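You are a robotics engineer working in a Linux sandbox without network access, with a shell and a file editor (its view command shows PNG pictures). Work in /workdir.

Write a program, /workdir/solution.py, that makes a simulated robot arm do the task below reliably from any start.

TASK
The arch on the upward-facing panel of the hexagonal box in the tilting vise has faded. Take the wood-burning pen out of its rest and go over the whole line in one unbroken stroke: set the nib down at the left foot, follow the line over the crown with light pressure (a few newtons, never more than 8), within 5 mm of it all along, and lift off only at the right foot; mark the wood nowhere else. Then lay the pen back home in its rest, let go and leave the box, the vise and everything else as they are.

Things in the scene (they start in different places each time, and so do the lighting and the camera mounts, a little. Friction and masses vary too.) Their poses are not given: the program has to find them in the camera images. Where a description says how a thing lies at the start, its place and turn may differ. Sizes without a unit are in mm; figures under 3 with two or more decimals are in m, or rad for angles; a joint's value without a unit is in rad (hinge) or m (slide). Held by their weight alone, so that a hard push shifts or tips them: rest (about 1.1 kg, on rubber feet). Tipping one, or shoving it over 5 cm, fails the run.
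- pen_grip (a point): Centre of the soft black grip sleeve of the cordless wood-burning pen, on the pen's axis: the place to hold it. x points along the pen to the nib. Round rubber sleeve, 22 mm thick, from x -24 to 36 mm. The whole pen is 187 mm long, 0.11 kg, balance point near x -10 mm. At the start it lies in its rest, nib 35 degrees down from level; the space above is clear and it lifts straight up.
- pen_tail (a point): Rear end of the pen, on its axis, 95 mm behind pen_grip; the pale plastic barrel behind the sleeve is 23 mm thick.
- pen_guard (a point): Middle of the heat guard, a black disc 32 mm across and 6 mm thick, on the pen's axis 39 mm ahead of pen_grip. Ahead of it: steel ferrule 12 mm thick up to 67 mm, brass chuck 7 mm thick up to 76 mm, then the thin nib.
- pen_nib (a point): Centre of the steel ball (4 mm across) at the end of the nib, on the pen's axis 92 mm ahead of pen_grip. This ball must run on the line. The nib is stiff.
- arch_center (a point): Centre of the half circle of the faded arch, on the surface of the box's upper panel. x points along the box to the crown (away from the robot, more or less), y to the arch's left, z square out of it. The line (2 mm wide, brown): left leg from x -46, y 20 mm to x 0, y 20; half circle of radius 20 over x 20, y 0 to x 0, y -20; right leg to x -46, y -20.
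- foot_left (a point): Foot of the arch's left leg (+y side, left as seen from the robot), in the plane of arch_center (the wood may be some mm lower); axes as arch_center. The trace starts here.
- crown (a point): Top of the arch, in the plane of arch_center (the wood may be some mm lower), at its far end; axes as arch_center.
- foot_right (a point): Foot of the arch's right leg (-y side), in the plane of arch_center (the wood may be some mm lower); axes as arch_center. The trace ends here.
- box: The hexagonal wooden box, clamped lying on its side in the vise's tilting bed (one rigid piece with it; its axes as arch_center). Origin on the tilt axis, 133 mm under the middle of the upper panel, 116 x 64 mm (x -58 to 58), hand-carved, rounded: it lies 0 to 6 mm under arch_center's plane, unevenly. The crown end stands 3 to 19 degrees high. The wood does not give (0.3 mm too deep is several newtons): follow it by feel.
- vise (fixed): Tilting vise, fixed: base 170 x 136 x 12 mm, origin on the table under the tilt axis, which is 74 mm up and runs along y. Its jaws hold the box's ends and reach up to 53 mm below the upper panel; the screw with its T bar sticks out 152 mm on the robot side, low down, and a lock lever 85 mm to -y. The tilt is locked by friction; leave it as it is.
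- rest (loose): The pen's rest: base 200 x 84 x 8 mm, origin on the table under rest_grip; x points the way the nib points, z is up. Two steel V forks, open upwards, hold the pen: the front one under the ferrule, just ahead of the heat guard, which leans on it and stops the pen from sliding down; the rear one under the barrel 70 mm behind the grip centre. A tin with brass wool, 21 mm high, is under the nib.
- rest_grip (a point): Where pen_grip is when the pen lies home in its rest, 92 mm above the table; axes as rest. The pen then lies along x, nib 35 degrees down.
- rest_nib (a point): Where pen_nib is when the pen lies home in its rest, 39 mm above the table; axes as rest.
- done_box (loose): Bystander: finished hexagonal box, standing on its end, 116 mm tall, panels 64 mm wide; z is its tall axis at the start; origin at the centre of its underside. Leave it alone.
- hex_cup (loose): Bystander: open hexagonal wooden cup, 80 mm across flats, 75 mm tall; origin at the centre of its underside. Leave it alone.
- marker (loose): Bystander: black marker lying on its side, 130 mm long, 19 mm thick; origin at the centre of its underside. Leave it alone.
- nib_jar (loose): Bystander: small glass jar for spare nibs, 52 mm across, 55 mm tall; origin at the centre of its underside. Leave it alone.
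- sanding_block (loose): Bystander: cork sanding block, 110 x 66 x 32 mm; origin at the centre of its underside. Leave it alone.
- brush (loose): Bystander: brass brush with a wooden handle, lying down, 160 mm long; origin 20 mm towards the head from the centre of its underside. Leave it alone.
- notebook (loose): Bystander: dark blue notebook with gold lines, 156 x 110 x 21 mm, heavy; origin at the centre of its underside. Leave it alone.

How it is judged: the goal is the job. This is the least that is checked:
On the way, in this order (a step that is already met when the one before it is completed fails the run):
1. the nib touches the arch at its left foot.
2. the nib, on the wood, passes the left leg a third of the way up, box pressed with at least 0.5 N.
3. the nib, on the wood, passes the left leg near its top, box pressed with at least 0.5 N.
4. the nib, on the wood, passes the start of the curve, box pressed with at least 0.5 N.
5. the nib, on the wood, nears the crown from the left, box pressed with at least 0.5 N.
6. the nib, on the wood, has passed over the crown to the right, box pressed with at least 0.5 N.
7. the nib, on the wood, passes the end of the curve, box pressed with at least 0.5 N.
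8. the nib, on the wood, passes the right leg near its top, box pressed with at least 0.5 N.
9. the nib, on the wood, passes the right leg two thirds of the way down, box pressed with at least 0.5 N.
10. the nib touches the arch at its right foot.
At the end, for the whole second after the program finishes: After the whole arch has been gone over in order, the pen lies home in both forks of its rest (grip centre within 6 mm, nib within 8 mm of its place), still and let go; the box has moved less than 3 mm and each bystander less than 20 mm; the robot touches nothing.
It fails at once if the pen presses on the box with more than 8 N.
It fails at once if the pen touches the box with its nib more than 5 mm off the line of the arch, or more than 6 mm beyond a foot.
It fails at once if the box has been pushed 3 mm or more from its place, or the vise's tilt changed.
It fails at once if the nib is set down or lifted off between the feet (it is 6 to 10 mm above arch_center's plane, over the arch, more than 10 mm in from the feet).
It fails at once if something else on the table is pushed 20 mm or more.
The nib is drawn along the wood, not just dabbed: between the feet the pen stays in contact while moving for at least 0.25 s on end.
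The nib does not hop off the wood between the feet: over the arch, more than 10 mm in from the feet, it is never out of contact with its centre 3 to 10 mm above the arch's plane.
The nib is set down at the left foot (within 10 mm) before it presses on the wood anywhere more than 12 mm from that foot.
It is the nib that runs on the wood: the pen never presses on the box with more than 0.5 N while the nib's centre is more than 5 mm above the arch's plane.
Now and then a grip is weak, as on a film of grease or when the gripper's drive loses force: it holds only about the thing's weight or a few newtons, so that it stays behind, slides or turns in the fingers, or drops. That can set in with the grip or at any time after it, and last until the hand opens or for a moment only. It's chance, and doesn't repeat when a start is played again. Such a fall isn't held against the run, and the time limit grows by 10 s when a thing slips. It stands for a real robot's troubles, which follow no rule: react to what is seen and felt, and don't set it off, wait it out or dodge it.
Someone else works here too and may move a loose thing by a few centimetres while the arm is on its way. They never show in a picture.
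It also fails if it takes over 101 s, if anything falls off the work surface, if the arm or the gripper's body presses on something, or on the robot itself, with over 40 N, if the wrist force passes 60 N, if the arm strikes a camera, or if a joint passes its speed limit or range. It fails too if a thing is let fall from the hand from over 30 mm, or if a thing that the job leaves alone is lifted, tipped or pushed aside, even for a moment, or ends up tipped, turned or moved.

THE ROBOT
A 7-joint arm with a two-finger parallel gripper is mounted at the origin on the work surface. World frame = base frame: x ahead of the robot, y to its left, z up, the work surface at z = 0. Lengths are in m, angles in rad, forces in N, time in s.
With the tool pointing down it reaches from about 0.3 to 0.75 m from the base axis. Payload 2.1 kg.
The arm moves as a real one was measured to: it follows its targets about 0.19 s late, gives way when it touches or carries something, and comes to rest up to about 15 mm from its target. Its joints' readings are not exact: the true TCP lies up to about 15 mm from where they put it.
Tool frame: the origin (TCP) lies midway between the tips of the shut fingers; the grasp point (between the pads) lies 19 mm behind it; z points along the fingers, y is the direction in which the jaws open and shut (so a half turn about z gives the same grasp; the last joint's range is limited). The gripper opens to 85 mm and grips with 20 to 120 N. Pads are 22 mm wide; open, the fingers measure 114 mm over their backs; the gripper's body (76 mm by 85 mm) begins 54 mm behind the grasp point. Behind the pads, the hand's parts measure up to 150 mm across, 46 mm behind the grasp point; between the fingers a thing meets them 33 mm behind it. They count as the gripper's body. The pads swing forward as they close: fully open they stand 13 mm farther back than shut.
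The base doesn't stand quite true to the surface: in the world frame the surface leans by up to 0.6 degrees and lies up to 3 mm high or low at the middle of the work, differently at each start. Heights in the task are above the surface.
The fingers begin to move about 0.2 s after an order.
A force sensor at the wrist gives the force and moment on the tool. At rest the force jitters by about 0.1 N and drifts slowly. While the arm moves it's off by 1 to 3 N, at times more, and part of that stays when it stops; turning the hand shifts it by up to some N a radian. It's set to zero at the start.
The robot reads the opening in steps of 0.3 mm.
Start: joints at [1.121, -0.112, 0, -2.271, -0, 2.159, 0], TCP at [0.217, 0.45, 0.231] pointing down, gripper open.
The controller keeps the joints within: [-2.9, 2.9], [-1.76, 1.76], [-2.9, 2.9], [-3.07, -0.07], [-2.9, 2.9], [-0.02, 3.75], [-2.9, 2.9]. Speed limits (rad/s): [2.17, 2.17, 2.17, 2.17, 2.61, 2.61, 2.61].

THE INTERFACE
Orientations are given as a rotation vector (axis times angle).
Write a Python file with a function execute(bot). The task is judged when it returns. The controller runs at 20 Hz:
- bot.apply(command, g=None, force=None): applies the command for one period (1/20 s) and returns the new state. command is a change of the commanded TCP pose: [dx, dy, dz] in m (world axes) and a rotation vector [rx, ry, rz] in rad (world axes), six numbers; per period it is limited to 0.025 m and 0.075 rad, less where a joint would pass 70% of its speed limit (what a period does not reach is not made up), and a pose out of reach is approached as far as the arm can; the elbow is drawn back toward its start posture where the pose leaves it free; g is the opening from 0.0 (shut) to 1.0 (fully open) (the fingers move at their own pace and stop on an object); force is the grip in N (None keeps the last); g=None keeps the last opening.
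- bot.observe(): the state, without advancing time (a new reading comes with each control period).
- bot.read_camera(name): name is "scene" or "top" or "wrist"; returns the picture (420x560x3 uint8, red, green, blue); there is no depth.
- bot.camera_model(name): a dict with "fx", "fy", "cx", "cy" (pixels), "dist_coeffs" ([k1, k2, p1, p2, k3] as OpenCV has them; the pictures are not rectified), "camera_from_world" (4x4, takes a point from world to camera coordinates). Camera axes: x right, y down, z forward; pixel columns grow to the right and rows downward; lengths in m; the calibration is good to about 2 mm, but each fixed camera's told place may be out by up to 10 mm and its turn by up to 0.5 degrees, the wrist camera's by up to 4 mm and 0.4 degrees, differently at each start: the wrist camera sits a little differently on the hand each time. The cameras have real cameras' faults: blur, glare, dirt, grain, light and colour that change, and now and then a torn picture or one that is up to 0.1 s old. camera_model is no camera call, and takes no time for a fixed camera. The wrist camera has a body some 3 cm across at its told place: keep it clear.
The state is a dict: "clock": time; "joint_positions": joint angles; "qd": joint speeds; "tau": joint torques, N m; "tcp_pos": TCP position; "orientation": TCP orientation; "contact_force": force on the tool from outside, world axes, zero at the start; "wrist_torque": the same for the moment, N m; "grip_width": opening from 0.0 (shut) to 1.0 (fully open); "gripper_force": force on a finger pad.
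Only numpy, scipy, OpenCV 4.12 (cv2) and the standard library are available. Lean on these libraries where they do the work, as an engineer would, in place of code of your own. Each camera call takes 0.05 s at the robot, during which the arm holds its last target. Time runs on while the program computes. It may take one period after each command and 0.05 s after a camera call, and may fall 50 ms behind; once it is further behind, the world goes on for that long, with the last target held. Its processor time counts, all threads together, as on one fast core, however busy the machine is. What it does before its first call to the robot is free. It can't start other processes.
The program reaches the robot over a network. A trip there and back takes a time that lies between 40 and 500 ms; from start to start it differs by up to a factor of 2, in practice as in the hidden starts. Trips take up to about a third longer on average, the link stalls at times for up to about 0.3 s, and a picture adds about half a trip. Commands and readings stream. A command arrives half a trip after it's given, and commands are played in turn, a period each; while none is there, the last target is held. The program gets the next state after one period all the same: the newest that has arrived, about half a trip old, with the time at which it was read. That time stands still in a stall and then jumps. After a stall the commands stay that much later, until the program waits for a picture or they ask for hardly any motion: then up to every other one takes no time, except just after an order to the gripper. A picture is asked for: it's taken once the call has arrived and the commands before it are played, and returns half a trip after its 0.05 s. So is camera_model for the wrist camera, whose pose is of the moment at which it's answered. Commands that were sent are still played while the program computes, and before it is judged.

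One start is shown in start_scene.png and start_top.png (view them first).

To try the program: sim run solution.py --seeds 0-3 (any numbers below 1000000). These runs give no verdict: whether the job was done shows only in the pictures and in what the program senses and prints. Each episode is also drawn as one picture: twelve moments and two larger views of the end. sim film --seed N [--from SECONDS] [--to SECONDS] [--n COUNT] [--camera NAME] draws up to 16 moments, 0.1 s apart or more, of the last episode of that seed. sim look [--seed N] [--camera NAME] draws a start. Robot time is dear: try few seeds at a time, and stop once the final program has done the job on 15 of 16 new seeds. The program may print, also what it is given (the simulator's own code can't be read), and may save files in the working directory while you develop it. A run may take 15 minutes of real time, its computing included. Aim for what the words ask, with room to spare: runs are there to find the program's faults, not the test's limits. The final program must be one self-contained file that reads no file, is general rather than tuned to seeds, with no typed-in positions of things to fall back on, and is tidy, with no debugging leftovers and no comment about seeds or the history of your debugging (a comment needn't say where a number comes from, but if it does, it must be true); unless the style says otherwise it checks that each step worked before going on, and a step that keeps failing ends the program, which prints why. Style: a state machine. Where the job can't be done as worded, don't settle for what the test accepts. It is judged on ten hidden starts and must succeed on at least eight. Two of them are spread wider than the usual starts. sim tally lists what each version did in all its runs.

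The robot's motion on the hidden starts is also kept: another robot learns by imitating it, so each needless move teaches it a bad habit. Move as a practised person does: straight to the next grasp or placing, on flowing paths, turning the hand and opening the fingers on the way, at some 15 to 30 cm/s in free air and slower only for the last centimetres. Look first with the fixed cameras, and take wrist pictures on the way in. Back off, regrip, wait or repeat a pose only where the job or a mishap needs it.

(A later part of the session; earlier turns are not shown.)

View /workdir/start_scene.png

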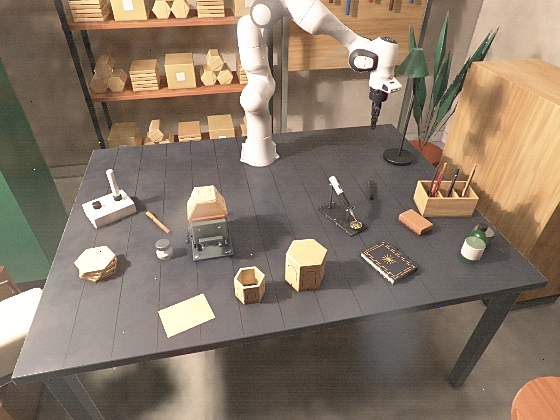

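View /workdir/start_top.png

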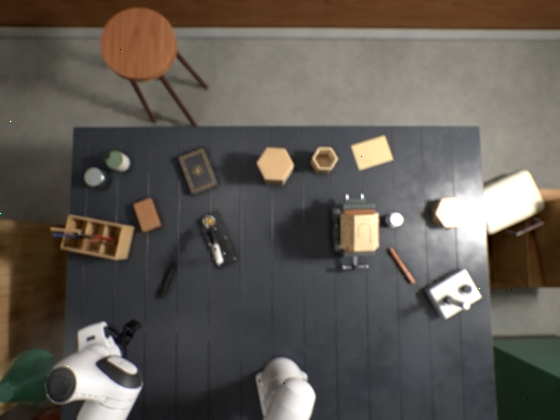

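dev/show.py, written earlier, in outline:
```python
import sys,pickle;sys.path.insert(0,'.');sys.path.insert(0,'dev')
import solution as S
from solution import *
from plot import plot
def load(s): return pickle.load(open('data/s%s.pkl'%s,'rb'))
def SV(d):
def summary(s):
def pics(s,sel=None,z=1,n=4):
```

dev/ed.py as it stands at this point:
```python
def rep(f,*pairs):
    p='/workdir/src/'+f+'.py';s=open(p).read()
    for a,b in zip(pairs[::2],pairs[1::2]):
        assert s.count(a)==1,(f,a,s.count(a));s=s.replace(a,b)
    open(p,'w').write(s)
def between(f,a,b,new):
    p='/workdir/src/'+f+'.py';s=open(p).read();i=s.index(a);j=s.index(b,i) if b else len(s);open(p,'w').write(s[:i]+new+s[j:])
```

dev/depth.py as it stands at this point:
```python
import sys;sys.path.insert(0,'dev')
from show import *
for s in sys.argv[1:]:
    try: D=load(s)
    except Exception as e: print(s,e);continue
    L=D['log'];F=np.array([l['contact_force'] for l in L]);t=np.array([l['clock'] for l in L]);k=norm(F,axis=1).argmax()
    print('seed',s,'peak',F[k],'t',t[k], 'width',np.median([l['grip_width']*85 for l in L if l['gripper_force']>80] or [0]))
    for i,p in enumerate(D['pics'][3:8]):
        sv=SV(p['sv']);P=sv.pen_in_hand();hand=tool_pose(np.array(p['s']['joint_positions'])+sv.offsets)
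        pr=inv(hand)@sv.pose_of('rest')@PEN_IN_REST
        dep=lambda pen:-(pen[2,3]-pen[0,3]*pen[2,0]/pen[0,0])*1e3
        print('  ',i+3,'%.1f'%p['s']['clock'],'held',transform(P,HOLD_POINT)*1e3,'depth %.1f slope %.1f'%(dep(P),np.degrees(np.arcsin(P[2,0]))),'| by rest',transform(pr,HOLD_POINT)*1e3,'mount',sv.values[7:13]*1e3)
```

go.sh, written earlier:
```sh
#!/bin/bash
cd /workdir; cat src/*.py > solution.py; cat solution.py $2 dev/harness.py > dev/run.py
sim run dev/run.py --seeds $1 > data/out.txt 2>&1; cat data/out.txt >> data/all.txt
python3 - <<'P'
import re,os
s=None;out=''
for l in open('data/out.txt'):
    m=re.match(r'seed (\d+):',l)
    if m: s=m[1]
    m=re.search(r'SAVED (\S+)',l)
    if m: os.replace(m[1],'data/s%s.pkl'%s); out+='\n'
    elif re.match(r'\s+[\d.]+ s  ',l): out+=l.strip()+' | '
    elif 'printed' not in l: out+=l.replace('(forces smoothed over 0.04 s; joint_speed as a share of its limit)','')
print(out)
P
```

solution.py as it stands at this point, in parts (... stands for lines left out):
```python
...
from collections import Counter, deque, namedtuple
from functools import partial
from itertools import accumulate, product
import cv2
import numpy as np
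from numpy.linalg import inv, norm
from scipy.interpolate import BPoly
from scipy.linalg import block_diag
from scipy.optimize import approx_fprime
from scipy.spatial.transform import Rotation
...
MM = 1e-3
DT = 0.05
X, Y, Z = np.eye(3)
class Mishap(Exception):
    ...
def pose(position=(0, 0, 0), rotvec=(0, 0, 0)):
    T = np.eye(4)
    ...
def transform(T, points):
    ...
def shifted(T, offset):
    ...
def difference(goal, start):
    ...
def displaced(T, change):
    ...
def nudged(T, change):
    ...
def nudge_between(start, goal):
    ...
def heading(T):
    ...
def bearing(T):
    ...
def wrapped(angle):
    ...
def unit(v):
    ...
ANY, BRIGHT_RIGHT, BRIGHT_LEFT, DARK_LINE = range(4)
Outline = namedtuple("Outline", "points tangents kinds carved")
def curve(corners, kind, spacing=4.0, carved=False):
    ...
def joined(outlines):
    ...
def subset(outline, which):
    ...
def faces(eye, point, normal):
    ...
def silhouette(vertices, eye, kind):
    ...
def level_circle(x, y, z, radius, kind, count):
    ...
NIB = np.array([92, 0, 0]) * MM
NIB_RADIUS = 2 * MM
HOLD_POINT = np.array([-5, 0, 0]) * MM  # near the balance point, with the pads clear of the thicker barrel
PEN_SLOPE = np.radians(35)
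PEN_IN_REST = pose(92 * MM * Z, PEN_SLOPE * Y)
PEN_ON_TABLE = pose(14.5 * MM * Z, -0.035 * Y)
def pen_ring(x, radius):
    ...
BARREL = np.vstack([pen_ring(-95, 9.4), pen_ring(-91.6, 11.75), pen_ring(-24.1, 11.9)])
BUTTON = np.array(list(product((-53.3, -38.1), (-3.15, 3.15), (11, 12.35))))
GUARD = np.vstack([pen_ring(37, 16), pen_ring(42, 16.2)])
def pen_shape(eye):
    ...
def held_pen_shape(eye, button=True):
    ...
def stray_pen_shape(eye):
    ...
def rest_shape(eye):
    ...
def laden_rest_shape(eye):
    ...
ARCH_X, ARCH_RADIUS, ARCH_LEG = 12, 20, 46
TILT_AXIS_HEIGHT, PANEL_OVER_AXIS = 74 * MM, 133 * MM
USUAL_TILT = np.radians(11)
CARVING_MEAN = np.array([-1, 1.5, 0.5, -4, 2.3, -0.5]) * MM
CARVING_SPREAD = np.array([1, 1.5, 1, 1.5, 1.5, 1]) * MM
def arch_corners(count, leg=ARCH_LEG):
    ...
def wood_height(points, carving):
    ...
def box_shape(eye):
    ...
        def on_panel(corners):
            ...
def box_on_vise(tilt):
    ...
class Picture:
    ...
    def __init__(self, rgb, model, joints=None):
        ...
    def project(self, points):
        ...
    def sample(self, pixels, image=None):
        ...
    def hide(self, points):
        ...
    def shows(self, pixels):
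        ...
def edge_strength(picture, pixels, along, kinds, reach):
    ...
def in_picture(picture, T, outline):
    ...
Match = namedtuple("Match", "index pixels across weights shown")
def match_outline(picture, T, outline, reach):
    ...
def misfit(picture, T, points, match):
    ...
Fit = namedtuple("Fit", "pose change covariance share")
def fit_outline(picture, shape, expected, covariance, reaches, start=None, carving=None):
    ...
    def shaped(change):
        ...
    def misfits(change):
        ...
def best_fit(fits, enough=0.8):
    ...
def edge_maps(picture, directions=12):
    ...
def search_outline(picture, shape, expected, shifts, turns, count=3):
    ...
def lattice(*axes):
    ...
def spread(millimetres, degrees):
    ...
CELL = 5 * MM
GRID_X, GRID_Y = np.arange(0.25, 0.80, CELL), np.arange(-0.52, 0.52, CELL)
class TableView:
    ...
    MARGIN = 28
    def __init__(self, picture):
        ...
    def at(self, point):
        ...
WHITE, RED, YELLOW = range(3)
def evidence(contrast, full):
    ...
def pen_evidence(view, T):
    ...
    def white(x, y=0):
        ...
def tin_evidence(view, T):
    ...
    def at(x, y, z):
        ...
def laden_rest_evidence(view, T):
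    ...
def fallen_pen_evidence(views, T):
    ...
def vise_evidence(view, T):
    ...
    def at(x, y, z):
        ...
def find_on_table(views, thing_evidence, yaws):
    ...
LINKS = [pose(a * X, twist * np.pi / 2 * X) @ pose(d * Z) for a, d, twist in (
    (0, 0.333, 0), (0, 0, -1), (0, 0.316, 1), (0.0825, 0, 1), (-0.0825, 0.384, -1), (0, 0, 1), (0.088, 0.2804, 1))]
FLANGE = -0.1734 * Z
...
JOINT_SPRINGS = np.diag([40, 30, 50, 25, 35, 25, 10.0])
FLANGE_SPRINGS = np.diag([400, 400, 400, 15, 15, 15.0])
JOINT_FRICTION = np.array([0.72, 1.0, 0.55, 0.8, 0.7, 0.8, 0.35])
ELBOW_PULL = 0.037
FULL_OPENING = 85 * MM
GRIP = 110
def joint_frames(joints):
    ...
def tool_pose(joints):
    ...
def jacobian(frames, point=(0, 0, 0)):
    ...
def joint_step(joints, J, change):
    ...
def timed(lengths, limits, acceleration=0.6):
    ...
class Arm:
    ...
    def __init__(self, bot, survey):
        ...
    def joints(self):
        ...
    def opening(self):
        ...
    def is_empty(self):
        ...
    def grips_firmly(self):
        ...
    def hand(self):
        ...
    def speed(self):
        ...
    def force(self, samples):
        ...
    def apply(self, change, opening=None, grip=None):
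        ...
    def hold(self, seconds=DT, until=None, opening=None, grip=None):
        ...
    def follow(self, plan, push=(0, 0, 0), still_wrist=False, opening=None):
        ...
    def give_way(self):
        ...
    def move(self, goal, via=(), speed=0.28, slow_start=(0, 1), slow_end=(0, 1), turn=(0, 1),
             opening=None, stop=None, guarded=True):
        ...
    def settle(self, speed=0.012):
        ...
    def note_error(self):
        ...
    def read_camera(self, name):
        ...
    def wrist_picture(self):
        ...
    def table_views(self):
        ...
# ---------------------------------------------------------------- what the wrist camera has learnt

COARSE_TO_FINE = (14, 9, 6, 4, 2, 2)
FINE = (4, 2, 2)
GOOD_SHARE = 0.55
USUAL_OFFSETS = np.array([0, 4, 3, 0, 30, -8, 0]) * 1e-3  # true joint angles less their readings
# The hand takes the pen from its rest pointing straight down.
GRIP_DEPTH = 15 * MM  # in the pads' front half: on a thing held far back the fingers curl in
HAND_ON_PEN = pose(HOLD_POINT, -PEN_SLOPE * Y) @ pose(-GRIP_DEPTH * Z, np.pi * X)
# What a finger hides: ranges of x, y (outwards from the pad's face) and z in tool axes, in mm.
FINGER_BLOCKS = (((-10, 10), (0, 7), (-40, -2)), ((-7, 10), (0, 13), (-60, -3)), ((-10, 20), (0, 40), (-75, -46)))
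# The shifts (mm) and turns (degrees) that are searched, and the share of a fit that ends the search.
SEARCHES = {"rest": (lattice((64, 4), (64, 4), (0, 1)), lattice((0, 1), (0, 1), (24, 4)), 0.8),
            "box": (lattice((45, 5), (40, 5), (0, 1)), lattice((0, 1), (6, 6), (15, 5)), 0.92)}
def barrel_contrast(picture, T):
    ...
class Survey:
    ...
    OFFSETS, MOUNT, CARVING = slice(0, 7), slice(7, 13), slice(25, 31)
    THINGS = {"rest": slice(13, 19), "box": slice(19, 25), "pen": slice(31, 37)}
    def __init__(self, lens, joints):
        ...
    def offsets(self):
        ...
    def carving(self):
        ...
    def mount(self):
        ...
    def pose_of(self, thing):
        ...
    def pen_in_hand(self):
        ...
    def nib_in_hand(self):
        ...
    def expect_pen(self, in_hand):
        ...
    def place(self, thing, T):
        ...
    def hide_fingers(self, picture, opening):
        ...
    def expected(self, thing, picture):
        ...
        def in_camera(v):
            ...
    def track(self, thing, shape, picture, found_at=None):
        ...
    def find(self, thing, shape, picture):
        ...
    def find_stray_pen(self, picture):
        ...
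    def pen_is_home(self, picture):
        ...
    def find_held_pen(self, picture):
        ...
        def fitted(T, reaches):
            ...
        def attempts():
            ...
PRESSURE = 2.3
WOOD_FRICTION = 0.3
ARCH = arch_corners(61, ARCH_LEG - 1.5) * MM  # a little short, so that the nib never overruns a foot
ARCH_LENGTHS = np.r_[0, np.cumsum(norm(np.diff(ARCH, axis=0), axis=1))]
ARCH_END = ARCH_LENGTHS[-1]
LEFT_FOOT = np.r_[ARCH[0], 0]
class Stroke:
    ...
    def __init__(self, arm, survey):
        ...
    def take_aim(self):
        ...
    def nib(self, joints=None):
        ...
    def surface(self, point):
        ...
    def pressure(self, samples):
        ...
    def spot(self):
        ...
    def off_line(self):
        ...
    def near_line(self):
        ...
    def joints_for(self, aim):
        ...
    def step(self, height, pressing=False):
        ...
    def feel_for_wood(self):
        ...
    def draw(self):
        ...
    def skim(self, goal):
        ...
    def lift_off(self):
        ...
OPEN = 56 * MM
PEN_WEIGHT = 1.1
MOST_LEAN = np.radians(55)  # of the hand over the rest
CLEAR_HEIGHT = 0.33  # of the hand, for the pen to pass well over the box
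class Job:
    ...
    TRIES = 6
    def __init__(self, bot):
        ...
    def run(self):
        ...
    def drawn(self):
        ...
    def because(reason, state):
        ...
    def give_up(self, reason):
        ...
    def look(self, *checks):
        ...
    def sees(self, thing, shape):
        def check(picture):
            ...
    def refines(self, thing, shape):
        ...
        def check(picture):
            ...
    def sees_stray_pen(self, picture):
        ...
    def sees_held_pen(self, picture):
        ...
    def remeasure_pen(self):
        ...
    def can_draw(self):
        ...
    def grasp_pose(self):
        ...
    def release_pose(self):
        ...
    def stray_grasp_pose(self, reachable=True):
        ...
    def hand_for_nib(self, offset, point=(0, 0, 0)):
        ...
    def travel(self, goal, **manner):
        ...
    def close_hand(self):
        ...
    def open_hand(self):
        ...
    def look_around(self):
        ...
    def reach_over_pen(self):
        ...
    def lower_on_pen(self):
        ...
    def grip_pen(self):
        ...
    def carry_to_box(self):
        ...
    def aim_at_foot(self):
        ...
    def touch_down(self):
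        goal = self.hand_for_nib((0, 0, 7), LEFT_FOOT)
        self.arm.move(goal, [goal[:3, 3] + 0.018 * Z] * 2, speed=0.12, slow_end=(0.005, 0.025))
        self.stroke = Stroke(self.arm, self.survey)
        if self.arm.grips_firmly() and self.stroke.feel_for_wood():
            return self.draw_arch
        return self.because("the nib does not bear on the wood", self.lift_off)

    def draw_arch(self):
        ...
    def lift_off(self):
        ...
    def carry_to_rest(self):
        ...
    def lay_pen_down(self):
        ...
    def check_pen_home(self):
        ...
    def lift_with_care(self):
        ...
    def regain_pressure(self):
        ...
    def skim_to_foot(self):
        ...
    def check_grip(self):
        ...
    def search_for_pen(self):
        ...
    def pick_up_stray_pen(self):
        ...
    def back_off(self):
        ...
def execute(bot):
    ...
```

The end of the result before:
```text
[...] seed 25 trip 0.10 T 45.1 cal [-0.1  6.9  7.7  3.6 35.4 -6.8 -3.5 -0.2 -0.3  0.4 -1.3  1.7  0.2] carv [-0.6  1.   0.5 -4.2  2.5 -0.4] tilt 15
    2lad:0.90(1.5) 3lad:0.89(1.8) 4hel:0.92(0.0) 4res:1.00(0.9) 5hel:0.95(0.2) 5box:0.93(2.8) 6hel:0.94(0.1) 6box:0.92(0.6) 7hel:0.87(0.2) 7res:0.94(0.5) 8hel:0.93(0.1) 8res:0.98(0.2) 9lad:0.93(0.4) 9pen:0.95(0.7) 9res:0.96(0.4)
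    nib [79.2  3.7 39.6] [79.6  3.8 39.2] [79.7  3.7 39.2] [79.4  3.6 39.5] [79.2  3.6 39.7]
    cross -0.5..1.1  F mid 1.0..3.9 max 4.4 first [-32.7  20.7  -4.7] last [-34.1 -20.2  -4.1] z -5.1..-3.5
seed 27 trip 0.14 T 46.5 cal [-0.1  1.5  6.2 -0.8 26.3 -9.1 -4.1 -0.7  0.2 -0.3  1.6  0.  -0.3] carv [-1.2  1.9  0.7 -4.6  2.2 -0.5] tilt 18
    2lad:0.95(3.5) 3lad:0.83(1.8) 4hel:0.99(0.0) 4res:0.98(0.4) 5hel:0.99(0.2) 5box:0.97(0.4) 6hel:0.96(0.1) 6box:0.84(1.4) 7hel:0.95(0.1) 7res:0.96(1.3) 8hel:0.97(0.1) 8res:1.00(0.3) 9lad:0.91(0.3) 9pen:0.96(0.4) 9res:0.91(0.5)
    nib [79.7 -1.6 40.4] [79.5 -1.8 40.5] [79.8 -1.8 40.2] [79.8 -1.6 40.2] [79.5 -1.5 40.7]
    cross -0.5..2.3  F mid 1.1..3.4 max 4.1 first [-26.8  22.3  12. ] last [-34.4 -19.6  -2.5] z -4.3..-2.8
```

```bash
cd /workdir && cat > dev/band.py <<'P'
import sys;sys.path.insert(0,'dev')
from show import *
for s in sys.argv[1:]:
    D=load(s);sv=SV(D['pics'][7]['sv']);L=D['log'];st=D['stroke']
    n=np.array([transform(inv(sv.pose_of('box'))@tool_pose(l['joint_positions']+sv.offsets),sv.nib_in_hand()) for l in L])*1e3
    n[:,0]+=34
    a,b=st[0]['i'],st[-1]['i'];m=(a+b)//2
    A=n[a-40:m];B=n[b-12:b+25]
    print(s,'contact z at feet %.1f %.1f'%(A[:,2].min(),B[0,2]))
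    print('   in ',*[A[np.argmax(A[:,2]<h)] for h in (20,15,10,6,3,0,-3)])
    print('   out',*[B[np.argmax(B[:,2]>h)] for h in (0,3,6,10,15,20)])
P
python3 dev/band.py 20 21 22 23 25 27
```

```text
20 contact z at feet -6.1 -4.6
   in  [ 8.6 17.7 18.5] [ 5.4 19.3 12.6] [ 4.  19.3  9.7] [ 1.7 18.7  5.9] [ 2.2 22.4  2.7] [ 1.6 21.5 -0.1] [ 1.5 20.8 -3. ]
   out [ -0.  -19.7   0.9] [  0.5 -20.3   5.1] [  1.  -20.5   7.5] [  0.5 -18.7  11.7] [  0.7 -14.8  17.5] [  2.  -10.7  22.3]
21 contact z at feet -7.1 -5.1
   in  [ 1.9 21.1 17. ] [ 1.2 21.8 14.3] [ 1.1 21.5  8.8] [ 2.1 19.6  5.5] [ 2.6 18.5  3. ] [ 1.5 19.2 -0.4] [ 1.1 19.7 -3.1]
   out [  0.8 -20.1   1.3] [  1.2 -19.7   3.8] [  1.6 -19.4   6.1] [  1.4 -20.7  10.2] [  3.6 -24.8  16.5] [  6.7 -28.4  20.3]
22 contact z at feet -6.1 -4.5
   in  [10.  18.8 18.4] [ 6.8 20.8 12.7] [ 5.3 20.9  9.8] [ 2.8 20.   5.4] [ 2.2 21.9  2.9] [ 1.6 21.4 -0.2] [ 1.4 20.9 -3.1]
   out [  0.4 -19.4   1.1] [  1.2 -19.8   5.4] [  1.6 -19.8   8. ] [  0.6 -18.6  12.9] [  0.8 -17.9  15.9] [  2.1 -16.8  20.5]
23 contact z at feet -7.4 -5.5
   in  [ 5.1 20.3 17.3] [ 3.9 20.9 14.7] [ 2.8 20.7  9.4] [ 2.6 19.9  5.6] [ 3.6 17.4  2.8] [ 2.5 18.6 -0.1] [ 1.8 19.4 -3.1]
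   out [  1.3 -19.5   1.6] [  1.7 -19.3   4.1] [  2.3 -19.2   6.5] [  1.6 -20.4  11. ] [  3.4 -24.   17.6] [  6.3 -27.5  21.7]
25 contact z at feet -6.1 -4.3
   in  [12.  16.7 19.8] [ 6.8 20.5 14. ] [ 4.3 20.6  9.8] [ 2.7 19.5  5.6] [ 2.2 17.   3. ] [ 1.3 18.9 -0.1] [ 1.1 20.3 -3. ]
   out [ -0.3 -20.1   0. ] [  0.3 -19.8   3.9] [  1.1 -19.8   6.2] [  1.1 -20.4  11. ] [  1.5 -22.2  18.5] [  2.8 -24.5  23.7]
27 contact z at feet -5.8 -4.1
   in  [13.5 20.2 18.3] [ 8.7 22.4 12.6] [ 5.9 21.9  8.8] [ 3.7 20.5  5.8] [ 1.7 22.7  2.7] [ 1.4 22.3 -0.1] [ 1.3 21.8 -3. ]
   out [ -0.4 -19.9   0.2] [  0.3 -20.2   3.9] [  1.  -20.2   6.1] [  1. -20.  11.] [  2.2 -18.6  19.3] [  4.1 -17.3  23.7]
```

```bash
cd /workdir && python3 - <<'P'
import sys;sys.path.insert(0,'dev')
from ed import *
rep('f_survey','GRIP_DEPTH = 15 * MM','GRIP_DEPTH = 14 * MM')
rep('g_job','''        goal = self.hand_for_nib((0, 0, 7), LEFT_FOOT)
        self.arm.move(goal, [goal[:3, 3] + 0.018 * Z] * 2, speed=0.12, slow_end=(0.005, 0.025))
''','''        """Come down on the left foot square to the panel, so that the nib never passes low over the leg."""
        goal, above = (self.hand_for_nib((0, 0, 0), LEFT_FOOT + rise * MM) for rise in (7 * Z, 26 * Z - 3 * X))
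        self.arm.move(goal, [above[:3, 3]] * 2, speed=0.12, slow_end=(0.007, 0.025))
''')
P
dev/go.sh 27,28; python3 dev/depth.py 27 28| grep -E "seed|^   5"; python3 dev/show.py 27 28; python3 dev/band.py 27 28
```

```text
seed 27: ran (48.46 s, 0.68 s of it while the program computed)
  peaks : {'wrist_N': 4.35, 'joint_speed': 0.41}
0.1 look around | 0.6 reach over pen | 4.4 lower on pen | 7.0 grip pen | 8.3 carry to box | 11.0 aim at foot | 13.5 touch down | 16.6 draw arch |              drawn with up to 3.8 N, up to 1.3 mm off the line
39.2 lift off | 39.7 carry to rest | 42.8 lay pen down | 45.4 check pen home |     Done: the arch is drawn and the pen lies home.

seed 28: ran (49.98 s, 1.18 s of it while the program computed)
  peaks : {'wrist_N': 7.07, 'joint_speed': 0.49}
0.1 look around | 0.6 reach over pen | 4.7 lower on pen | 7.3 grip pen | 8.5 carry to box | 11.7 aim at foot | 14.0 touch down | 17.5 draw arch |              drawn with up to 4.0 N, up to 1.6 mm off the line
40.1 lift off | 40.5 carry to rest | 44.0 lay pen down | 46.9 check pen home |     Done: the arch is drawn and the pen lies home.

seed 27 drawn, picture: /workdir/pics/film_50_27.png
seed 28 drawn, picture: /workdir/pics/film_50_28.png
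2 run

seed 27 peak [-3.8 -0.8  4.1] t 8.425 width 19.254391100702573
   5 11.6 held [  1.1  -1.1 -15.9] depth 16.7 slope 35.8 | by rest [ -14.4 -311.5  222.8] mount [-0.2  0.3 -0.5 -0.5 -0.7 -0.1]
seed 28 peak [-4.2  2.1  3. ] t 8.0917 width 19.254391100702573
   5 12.3 held [ -2.1   2.7 -15.6] depth 14.0 slope 35.3 | by rest [136.1 288.6 225.2] mount [-0.1  0.1 -0.6  0.3  0.9 -0.2]
seed 27 trip 0.14 T 46.7 cal [-0.1  1.1  6.3 -1.  26.7 -9.  -4.1 -0.6  0.3 -0.2  1.6 -0.1 -0.4] carv [-1.2  1.9  0.7 -4.6  2.2 -0.5] tilt 18
    2lad:0.94(3.5) 3lad:0.84(1.9) 4hel:0.98(0.0) 4res:1.00(0.3) 5hel:0.98(0.1) 5box:0.96(0.4) 6hel:0.94(0.1) 6box:0.89(1.3) 7hel:0.97(0.1) 7res:0.97(1.4) 8hel:0.96(0.1) 8res:0.99(0.2) 9lad:0.91(0.3) 9pen:0.94(0.4) 9res:0.92(0.6)
    nib [79.7 -1.6 41.5] [79.5 -1.7 41.6] [79.7 -1.9 41.4] [79.8 -1.6 41.4] [79.5 -1.4 41.8]
    cross -0.5..1.4  F mid 1.0..3.3 max 3.8 first [-32.4  21.4  -3.5] last [-34.4 -19.6  -2.5] z -4.4..-2.8
seed 28 trip 0.14 T 48.2 cal [ 0.1  7.6  3.3  2.2 36.5 -5.8 -7.5 -0.1  0.  -0.2 -1.8 -1.1 -1.3] carv [-1.   1.   0.5 -3.6  2.6 -0.5] tilt 4
    2lad:0.86(3.9) 3lad:0.77(2.9) 4hel:0.84(0.2) 4res:0.98(1.0) 5hel:0.87(0.6) 5box:0.96(3.0) 6hel:0.92(0.2) 6box:0.75(0.7) 7hel:0.79(0.1) 7res:0.86(0.4) 8hel:0.86(0.2) 8res:0.95(0.3) 9lad:0.86(0.3) 9pen:0.97(1.0) 9res:0.80(0.4)
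    nib [77.2  2.8 41.1] [76.7  3.3 41.8] [76.8  3.4 41.5] [77.8  2.4 40.6] [77.5  2.5 40.6]
    cross -1.5..1.6  F mid 1.4..3.4 max 4.0 first [-32.5  21.1  -5.5] last [-33.6 -20.1  -4.7] z -5.6..-3.7
27 contact z at feet -5.8 -4.1
   in  [ 6.1 20.8 19.4] [ 2.9 23.1 14.9] [ 1.  22.4  9.2] [ 0.4 21.   5.6] [ 2.3 22.1  2.6] [ 2.  21.9 -0. ] [ 1.6 21.6 -3.2]
   out [ -0.3 -19.9   0.5] [  0.5 -20.2   4.3] [  1.2 -20.3   6.6] [  0.9 -19.9  11.6] [  1.  -19.4  15. ] [  4.1 -17.1  23.8]
28 contact z at feet -7.4 -5.2
   in  [-0.7 20.4 18.3] [-1.  20.7 14.9] [ 0.9 19.2  9.4] [ 2.7 16.9  5.8] [ 2.  18.8  2.9] [ 1.2 19.9 -0.2] [ 0.9 20.2 -3.3]
   out [  0.7 -20.3   1.3] [  1.1 -20.    3.5] [  1.7 -20.    7.6] [  1.5 -21.   10. ] [  3.4 -25.   17.7] [  5.1 -27.2  20.7]
```

```bash
cd /workdir && cat > dev/fin.sh <<'P'
#!/bin/bash
cd /workdir; sim run solution.py --seeds $1 2>&1 | tee -a data/final2.txt | sed -E 's/\(forces smoothed[^)]*\)//; /printed:/d' | awk '/^ +[0-9.]+ s  /{sub(/^ +/,""); sub(/ s +/," "); printf "%s | ",$0; next}{sub(/^ +/," "); print}'
P
chmod +x dev/fin.sh; md5sum solution.py; dev/fin.sh 30-33
```

```text
1d8f6e2fe9a296a24e572c8bd977da32  solution.py
seed 30: ran (47.39 s, 0.49 s of it while the program computed)
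 peaks : {'wrist_N': 4.54, 'joint_speed': 0.28}
0.1 look around | 0.6 reach over pen | 4.4 lower on pen | 7.0 grip pen | 8.2 carry to box | 10.2 aim at foot | 12.6 touch down | 15.8 draw arch |  drawn with up to 3.7 N, up to 0.8 mm off the line
38.4 lift off | 38.9 carry to rest | 41.7 lay pen down | 44.5 check pen home |  Done: the arch is drawn and the pen lies home.
seed 31: ran (50.18 s, 0.55 s of it while the program computed)
 peaks : {'wrist_N': 5.89, 'joint_speed': 0.34}
0.1 look around | 0.6 reach over pen | 4.5 lower on pen | 7.1 grip pen | 8.2 carry to box |  the grip has given way
9.8 check grip | 11.2 carry to box | 12.8 aim at foot | 15.2 touch down | 18.4 draw arch |  drawn with up to 3.4 N, up to 1.3 mm off the line
41.0 lift off | 41.4 carry to rest | 44.5 lay pen down | 47.2 check pen home |  Done: the arch is drawn and the pen lies home.
seed 32: ran (47.49 s, 0.61 s of it while the program computed)
 peaks : {'wrist_N': 4.4, 'joint_speed': 0.33}
0.1 look around | 0.5 reach over pen | 4.0 lower on pen | 6.5 grip pen | 7.9 carry to box | 10.5 aim at foot | 12.7 touch down | 15.7 draw arch |  drawn with up to 4.1 N, up to 0.9 mm off the line
38.3 lift off | 38.8 carry to rest | 42.0 lay pen down | 44.5 check pen home |  Done: the arch is drawn and the pen lies home.
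seed 33: ran (48.88 s, 0.57 s of it while the program computed)
 peaks : {'wrist_N': 4.75, 'joint_speed': 0.28}
0.1 look around | 0.7 reach over pen | 3.8 lower on pen | 6.4 grip pen | 7.7 carry to box | 11.0 aim at foot | 13.4 touch down | 16.6 draw arch |  drawn with up to 3.6 N, up to 1.5 mm off the line
39.1 lift off | 39.6 carry to rest | 43.1 lay pen down | 45.9 check pen home |  Done: the arch is drawn and the pen lies home.
seed 30 drawn, picture: /workdir/pics/film_54_30.png
seed 31 drawn, picture: /workdir/pics/film_54_31.png
seed 32 drawn, picture: /workdir/pics/film_54_32.png
seed 33 drawn, picture: /workdir/pics/film_54_33.png
4 run
```

```bash
cd /workdir && dev/fin.sh 34-37
```

View /workdir/pics/film_54_31.png

```text
seed 34: ran (46.39 s, 0.6 s of it while the program computed)
 peaks : {'wrist_N': 6.98, 'joint_speed': 0.35}
0.1 look around | 0.5 reach over pen | 4.2 lower on pen | 6.8 grip pen | 8.0 carry to box | 10.0 aim at foot | 12.0 touch down | 15.1 draw arch |  drawn with up to 3.2 N, up to 1.1 mm off the line
37.7 lift off | 38.1 carry to rest | 40.9 lay pen down | 43.3 check pen home |  Done: the arch is drawn and the pen lies home.
seed 35: ran (48.95 s, 0.64 s of it while the program computed)
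 peaks : {'wrist_N': 4.38, 'joint_speed': 0.29}
0.1 look around | 0.6 reach over pen | 4.4 lower on pen | 6.9 grip pen | 8.1 carry to box | 11.3 aim at foot | 13.5 touch down | 16.7 draw arch |  drawn with up to 5.0 N, up to 1.1 mm off the line
39.3 lift off | 39.8 carry to rest | 43.3 lay pen down | 46.0 check pen home |  Done: the arch is drawn and the pen lies home.
seed 36: ran (47.83 s, 0.64 s of it while the program computed)
 peaks : {'wrist_N': 2.52, 'joint_speed': 0.34}
0.1 look around | 0.5 reach over pen | 4.4 lower on pen | 7.2 grip pen | 8.3 carry to box | 10.8 aim at foot | 13.2 touch down | 16.2 draw arch |  drawn with up to 3.8 N, up to 1.7 mm off the line
38.8 lift off | 39.3 carry to rest | 42.5 lay pen down | 44.9 check pen home |  Done: the arch is drawn and the pen lies home.
seed 37: ran (50.06 s, 0.7 s of it while the program computed)
 peaks : {'wrist_N': 3.2, 'joint_speed': 0.29}
0.1 look around | 0.6 reach over pen | 4.1 lower on pen | 6.6 grip pen | 7.8 carry to box | 11.4 aim at foot | 13.8 touch down | 16.9 draw arch |  drawn with up to 3.7 N, up to 1.0 mm off the line
39.5 lift off | 39.9 carry to rest | 43.6 lay pen down | 47.0 check pen home |  Done: the arch is drawn and the pen lies home.
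seed 34 drawn, picture: /workdir/pics/film_58_34.png
seed 35 drawn, picture: /workdir/pics/film_58_35.png
seed 36 drawn, picture: /workdir/pics/film_58_36.png
seed 37 drawn, picture: /workdir/pics/film_58_37.png
4 run
```

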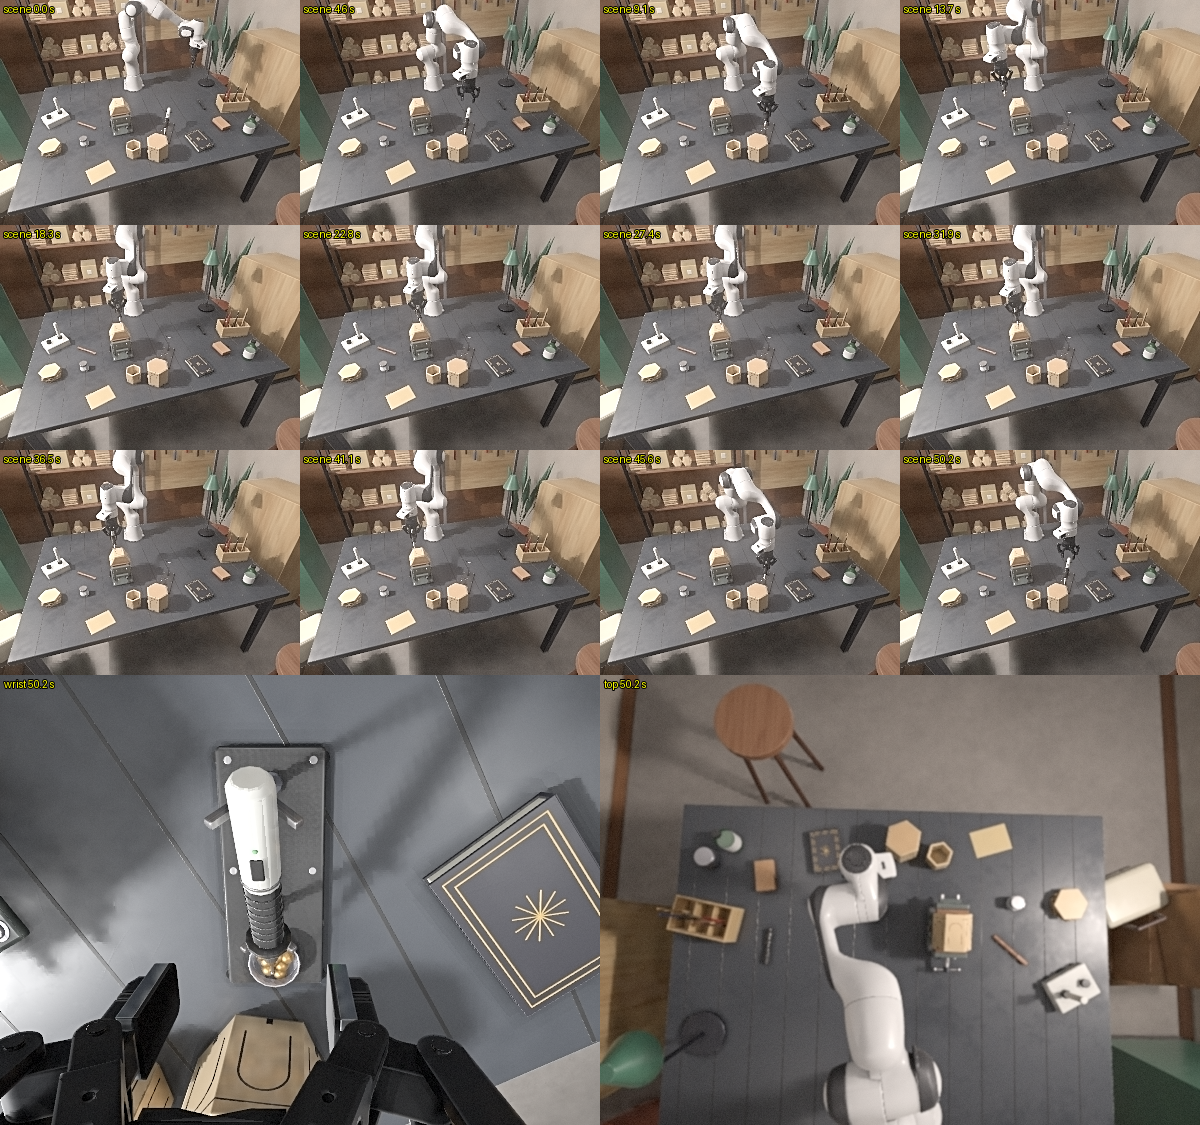

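```bash
cd /workdir && dev/fin.sh 38-41
```

```text
seed 38: ran (49.35 s, 0.55 s of it while the program computed)
 peaks : {'wrist_N': 5.18, 'joint_speed': 0.29}
0.1 look around | 0.5 reach over pen | 5.3 lower on pen | 7.7 grip pen | 9.0 carry to box | 11.8 aim at foot | 14.2 touch down | 17.6 draw arch |  drawn with up to 5.2 N, up to 1.1 mm off the line
40.2 lift off | 40.6 carry to rest | 44.0 lay pen down | 46.5 check pen home |  Done: the arch is drawn and the pen lies home.
seed 39: ran (47.69 s, 0.54 s of it while the program computed)
 peaks : {'wrist_N': 4.82, 'joint_speed': 0.26}
0.1 look around | 0.6 reach over pen | 3.5 lower on pen | 5.9 grip pen | 7.1 carry to box | 10.2 aim at foot | 12.8 touch down | 15.9 draw arch |  drawn with up to 4.5 N, up to 1.7 mm off the line
38.5 lift off | 39.0 carry to rest | 42.2 lay pen down | 44.8 check pen home |  Done: the arch is drawn and the pen lies home.
seed 40: ran (47.75 s, 0.74 s of it while the program computed)
 peaks : {'wrist_N': 2.88, 'joint_speed': 0.3}
0.1 look around | 0.6 reach over pen | 4.0 lower on pen | 6.7 grip pen | 7.9 carry to box | 10.5 aim at foot | 12.9 touch down | 16.2 draw arch |  drawn with up to 3.1 N, up to 1.5 mm off the line
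38.9 lift off | 39.3 carry to rest | 41.9 lay pen down | 44.7 check pen home |  Done: the arch is drawn and the pen lies home.
seed 41: ran (47.64 s, 0.47 s of it while the program computed)
 peaks : {'wrist_N': 3.54, 'joint_speed': 0.29}
0.1 look around | 0.5 reach over pen | 5.2 lower on pen | 7.6 grip pen | 8.7 carry to box | 11.0 aim at foot | 13.2 touch down | 16.2 draw arch |  drawn with up to 4.0 N, up to 0.8 mm off the line
38.8 lift off | 39.3 carry to rest | 42.0 lay pen down | 44.7 check pen home |  Done: the arch is drawn and the pen lies home.
seed 38 drawn, picture: /workdir/pics/film_62_38.png
seed 39 drawn, picture: /workdir/pics/film_62_39.png
seed 40 drawn, picture: /workdir/pics/film_62_40.png
seed 41 drawn, picture: /workdir/pics/film_62_41.png
4 run
```

```bash
cd /workdir && dev/fin.sh 42-45; md5sum solution.py; sim tally | tail -7
```

```text
seed 42: ran (49.75 s, 0.57 s of it while the program computed)
 peaks : {'wrist_N': 7.62, 'joint_speed': 0.3}
0.1 look around | 0.6 reach over pen | 4.9 lower on pen | 7.5 grip pen | 8.8 carry to box | 11.8 aim at foot | 14.2 touch down | 17.4 draw arch |  drawn with up to 4.4 N, up to 0.8 mm off the line
40.0 lift off | 40.5 carry to rest | 44.2 lay pen down | 46.8 check pen home |  Done: the arch is drawn and the pen lies home.
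seed 43: ran (48.47 s, 0.58 s of it while the program computed)
 peaks : {'wrist_N': 3.82, 'joint_speed': 0.27}
0.1 look around | 0.4 reach over pen | 4.9 lower on pen | 7.2 grip pen | 8.3 carry to box | 11.3 aim at foot | 13.3 touch down | 16.6 draw arch |  drawn with up to 4.1 N, up to 1.2 mm off the line
39.2 lift off | 39.7 carry to rest | 43.1 lay pen down | 45.5 check pen home |  Done: the arch is drawn and the pen lies home.
seed 44: ran (47.36 s, 0.73 s of it while the program computed)
 peaks : {'wrist_N': 6.11, 'joint_speed': 0.33}
0.1 look around | 0.5 reach over pen | 4.5 lower on pen | 6.9 grip pen | 8.1 carry to box |  the grip has given way
9.5 check grip | 10.4 carry to box | 11.1 aim at foot | 13.4 touch down | 16.4 draw arch |  drawn with up to 3.8 N, up to 1.3 mm off the line
39.0 lift off | 39.4 carry to rest | 41.9 lay pen down | 44.5 check pen home |  Done: the arch is drawn and the pen lies home.
seed 45: ran (47.63 s, 0.73 s of it while the program computed)
 peaks : {'wrist_N': 5.5, 'joint_speed': 0.28}
0.1 look around | 0.7 reach over pen | 4.5 lower on pen | 7.1 grip pen | 8.3 carry to box | 10.7 aim at foot | 13.1 touch down | 16.2 draw arch |  drawn with up to 3.5 N, up to 0.9 mm off the line
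38.8 lift off | 39.3 carry to rest | 42.1 lay pen down | 44.7 check pen home |  Done: the arch is drawn and the pen lies home.
seed 42 drawn, picture: /workdir/pics/film_66_42.png
seed 43 drawn, picture: /workdir/pics/film_66_43.png
seed 44 drawn, picture: /workdir/pics/film_66_44.png
seed 45 drawn, picture: /workdir/pics/film_66_45.png
4 run
1d8f6e2fe9a296a24e572c8bd977da32  solution.py
version 13, dev/run.py: 1 runs, on seeds 11; peak wrist force 6 N, highest fall 0 mm, largest shift of a thing to be left alone 0 mm
version 14, dev/run.py: 4 runs, on seeds 20-23; peak wrist force 5 N, highest fall 0 mm, largest shift of a thing to be left alone 0 mm
version 15, solution.py: 4 runs, on seeds 24-27; peak wrist force 10 N, highest fall 0 mm, largest shift of a thing to be left alone 0 mm
version 16, dev/run.py: 2 runs, on seeds 25,27; peak wrist force 9 N, highest fall 0 mm, largest shift of a thing to be left alone 0 mm
version 17, dev/run.py: 2 runs, on seeds 25,27; peak wrist force 8 N, highest fall 0 mm, largest shift of a thing to be left alone 0 mm
version 18, dev/run.py: 2 runs, on seeds 27-28; peak wrist force 7 N, highest fall 0 mm, largest shift of a thing to be left alone 0 mm
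version 19, solution.py as it stands: 16 runs, on seeds 30-45; peak wrist force 8 N, highest fall 0 mm, largest shift of a thing to be left alone 0 mm
```

```bash
cd /workdir && python3 - <<'P'
import cv2,glob,numpy as np
I=[cv2.resize(cv2.imread(glob.glob('pics/film_*_%d.png'%s)[0])[700:1050,120:440],(320,350)) for s in range(30,46)]
cv2.imwrite('data/m.png',np.vstack([np.hstack(I[i:i+4]) for i in range(0,16,4)]))
P
```

View /workdir/data/m.png

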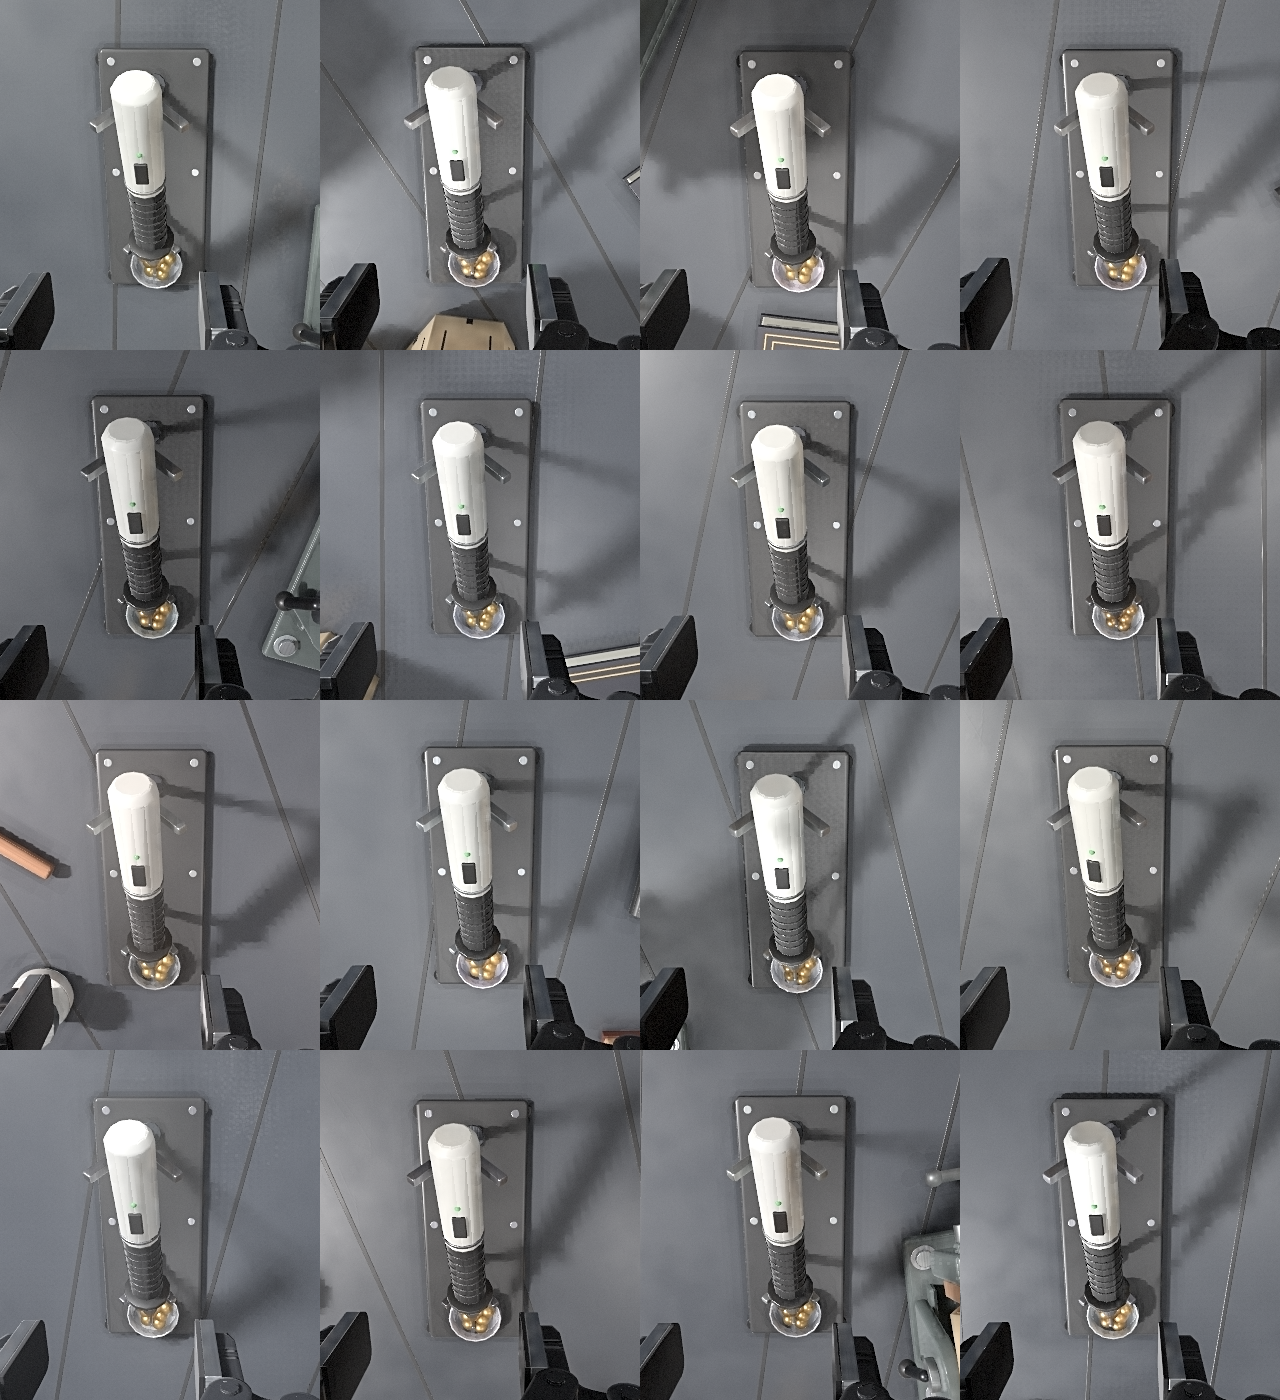

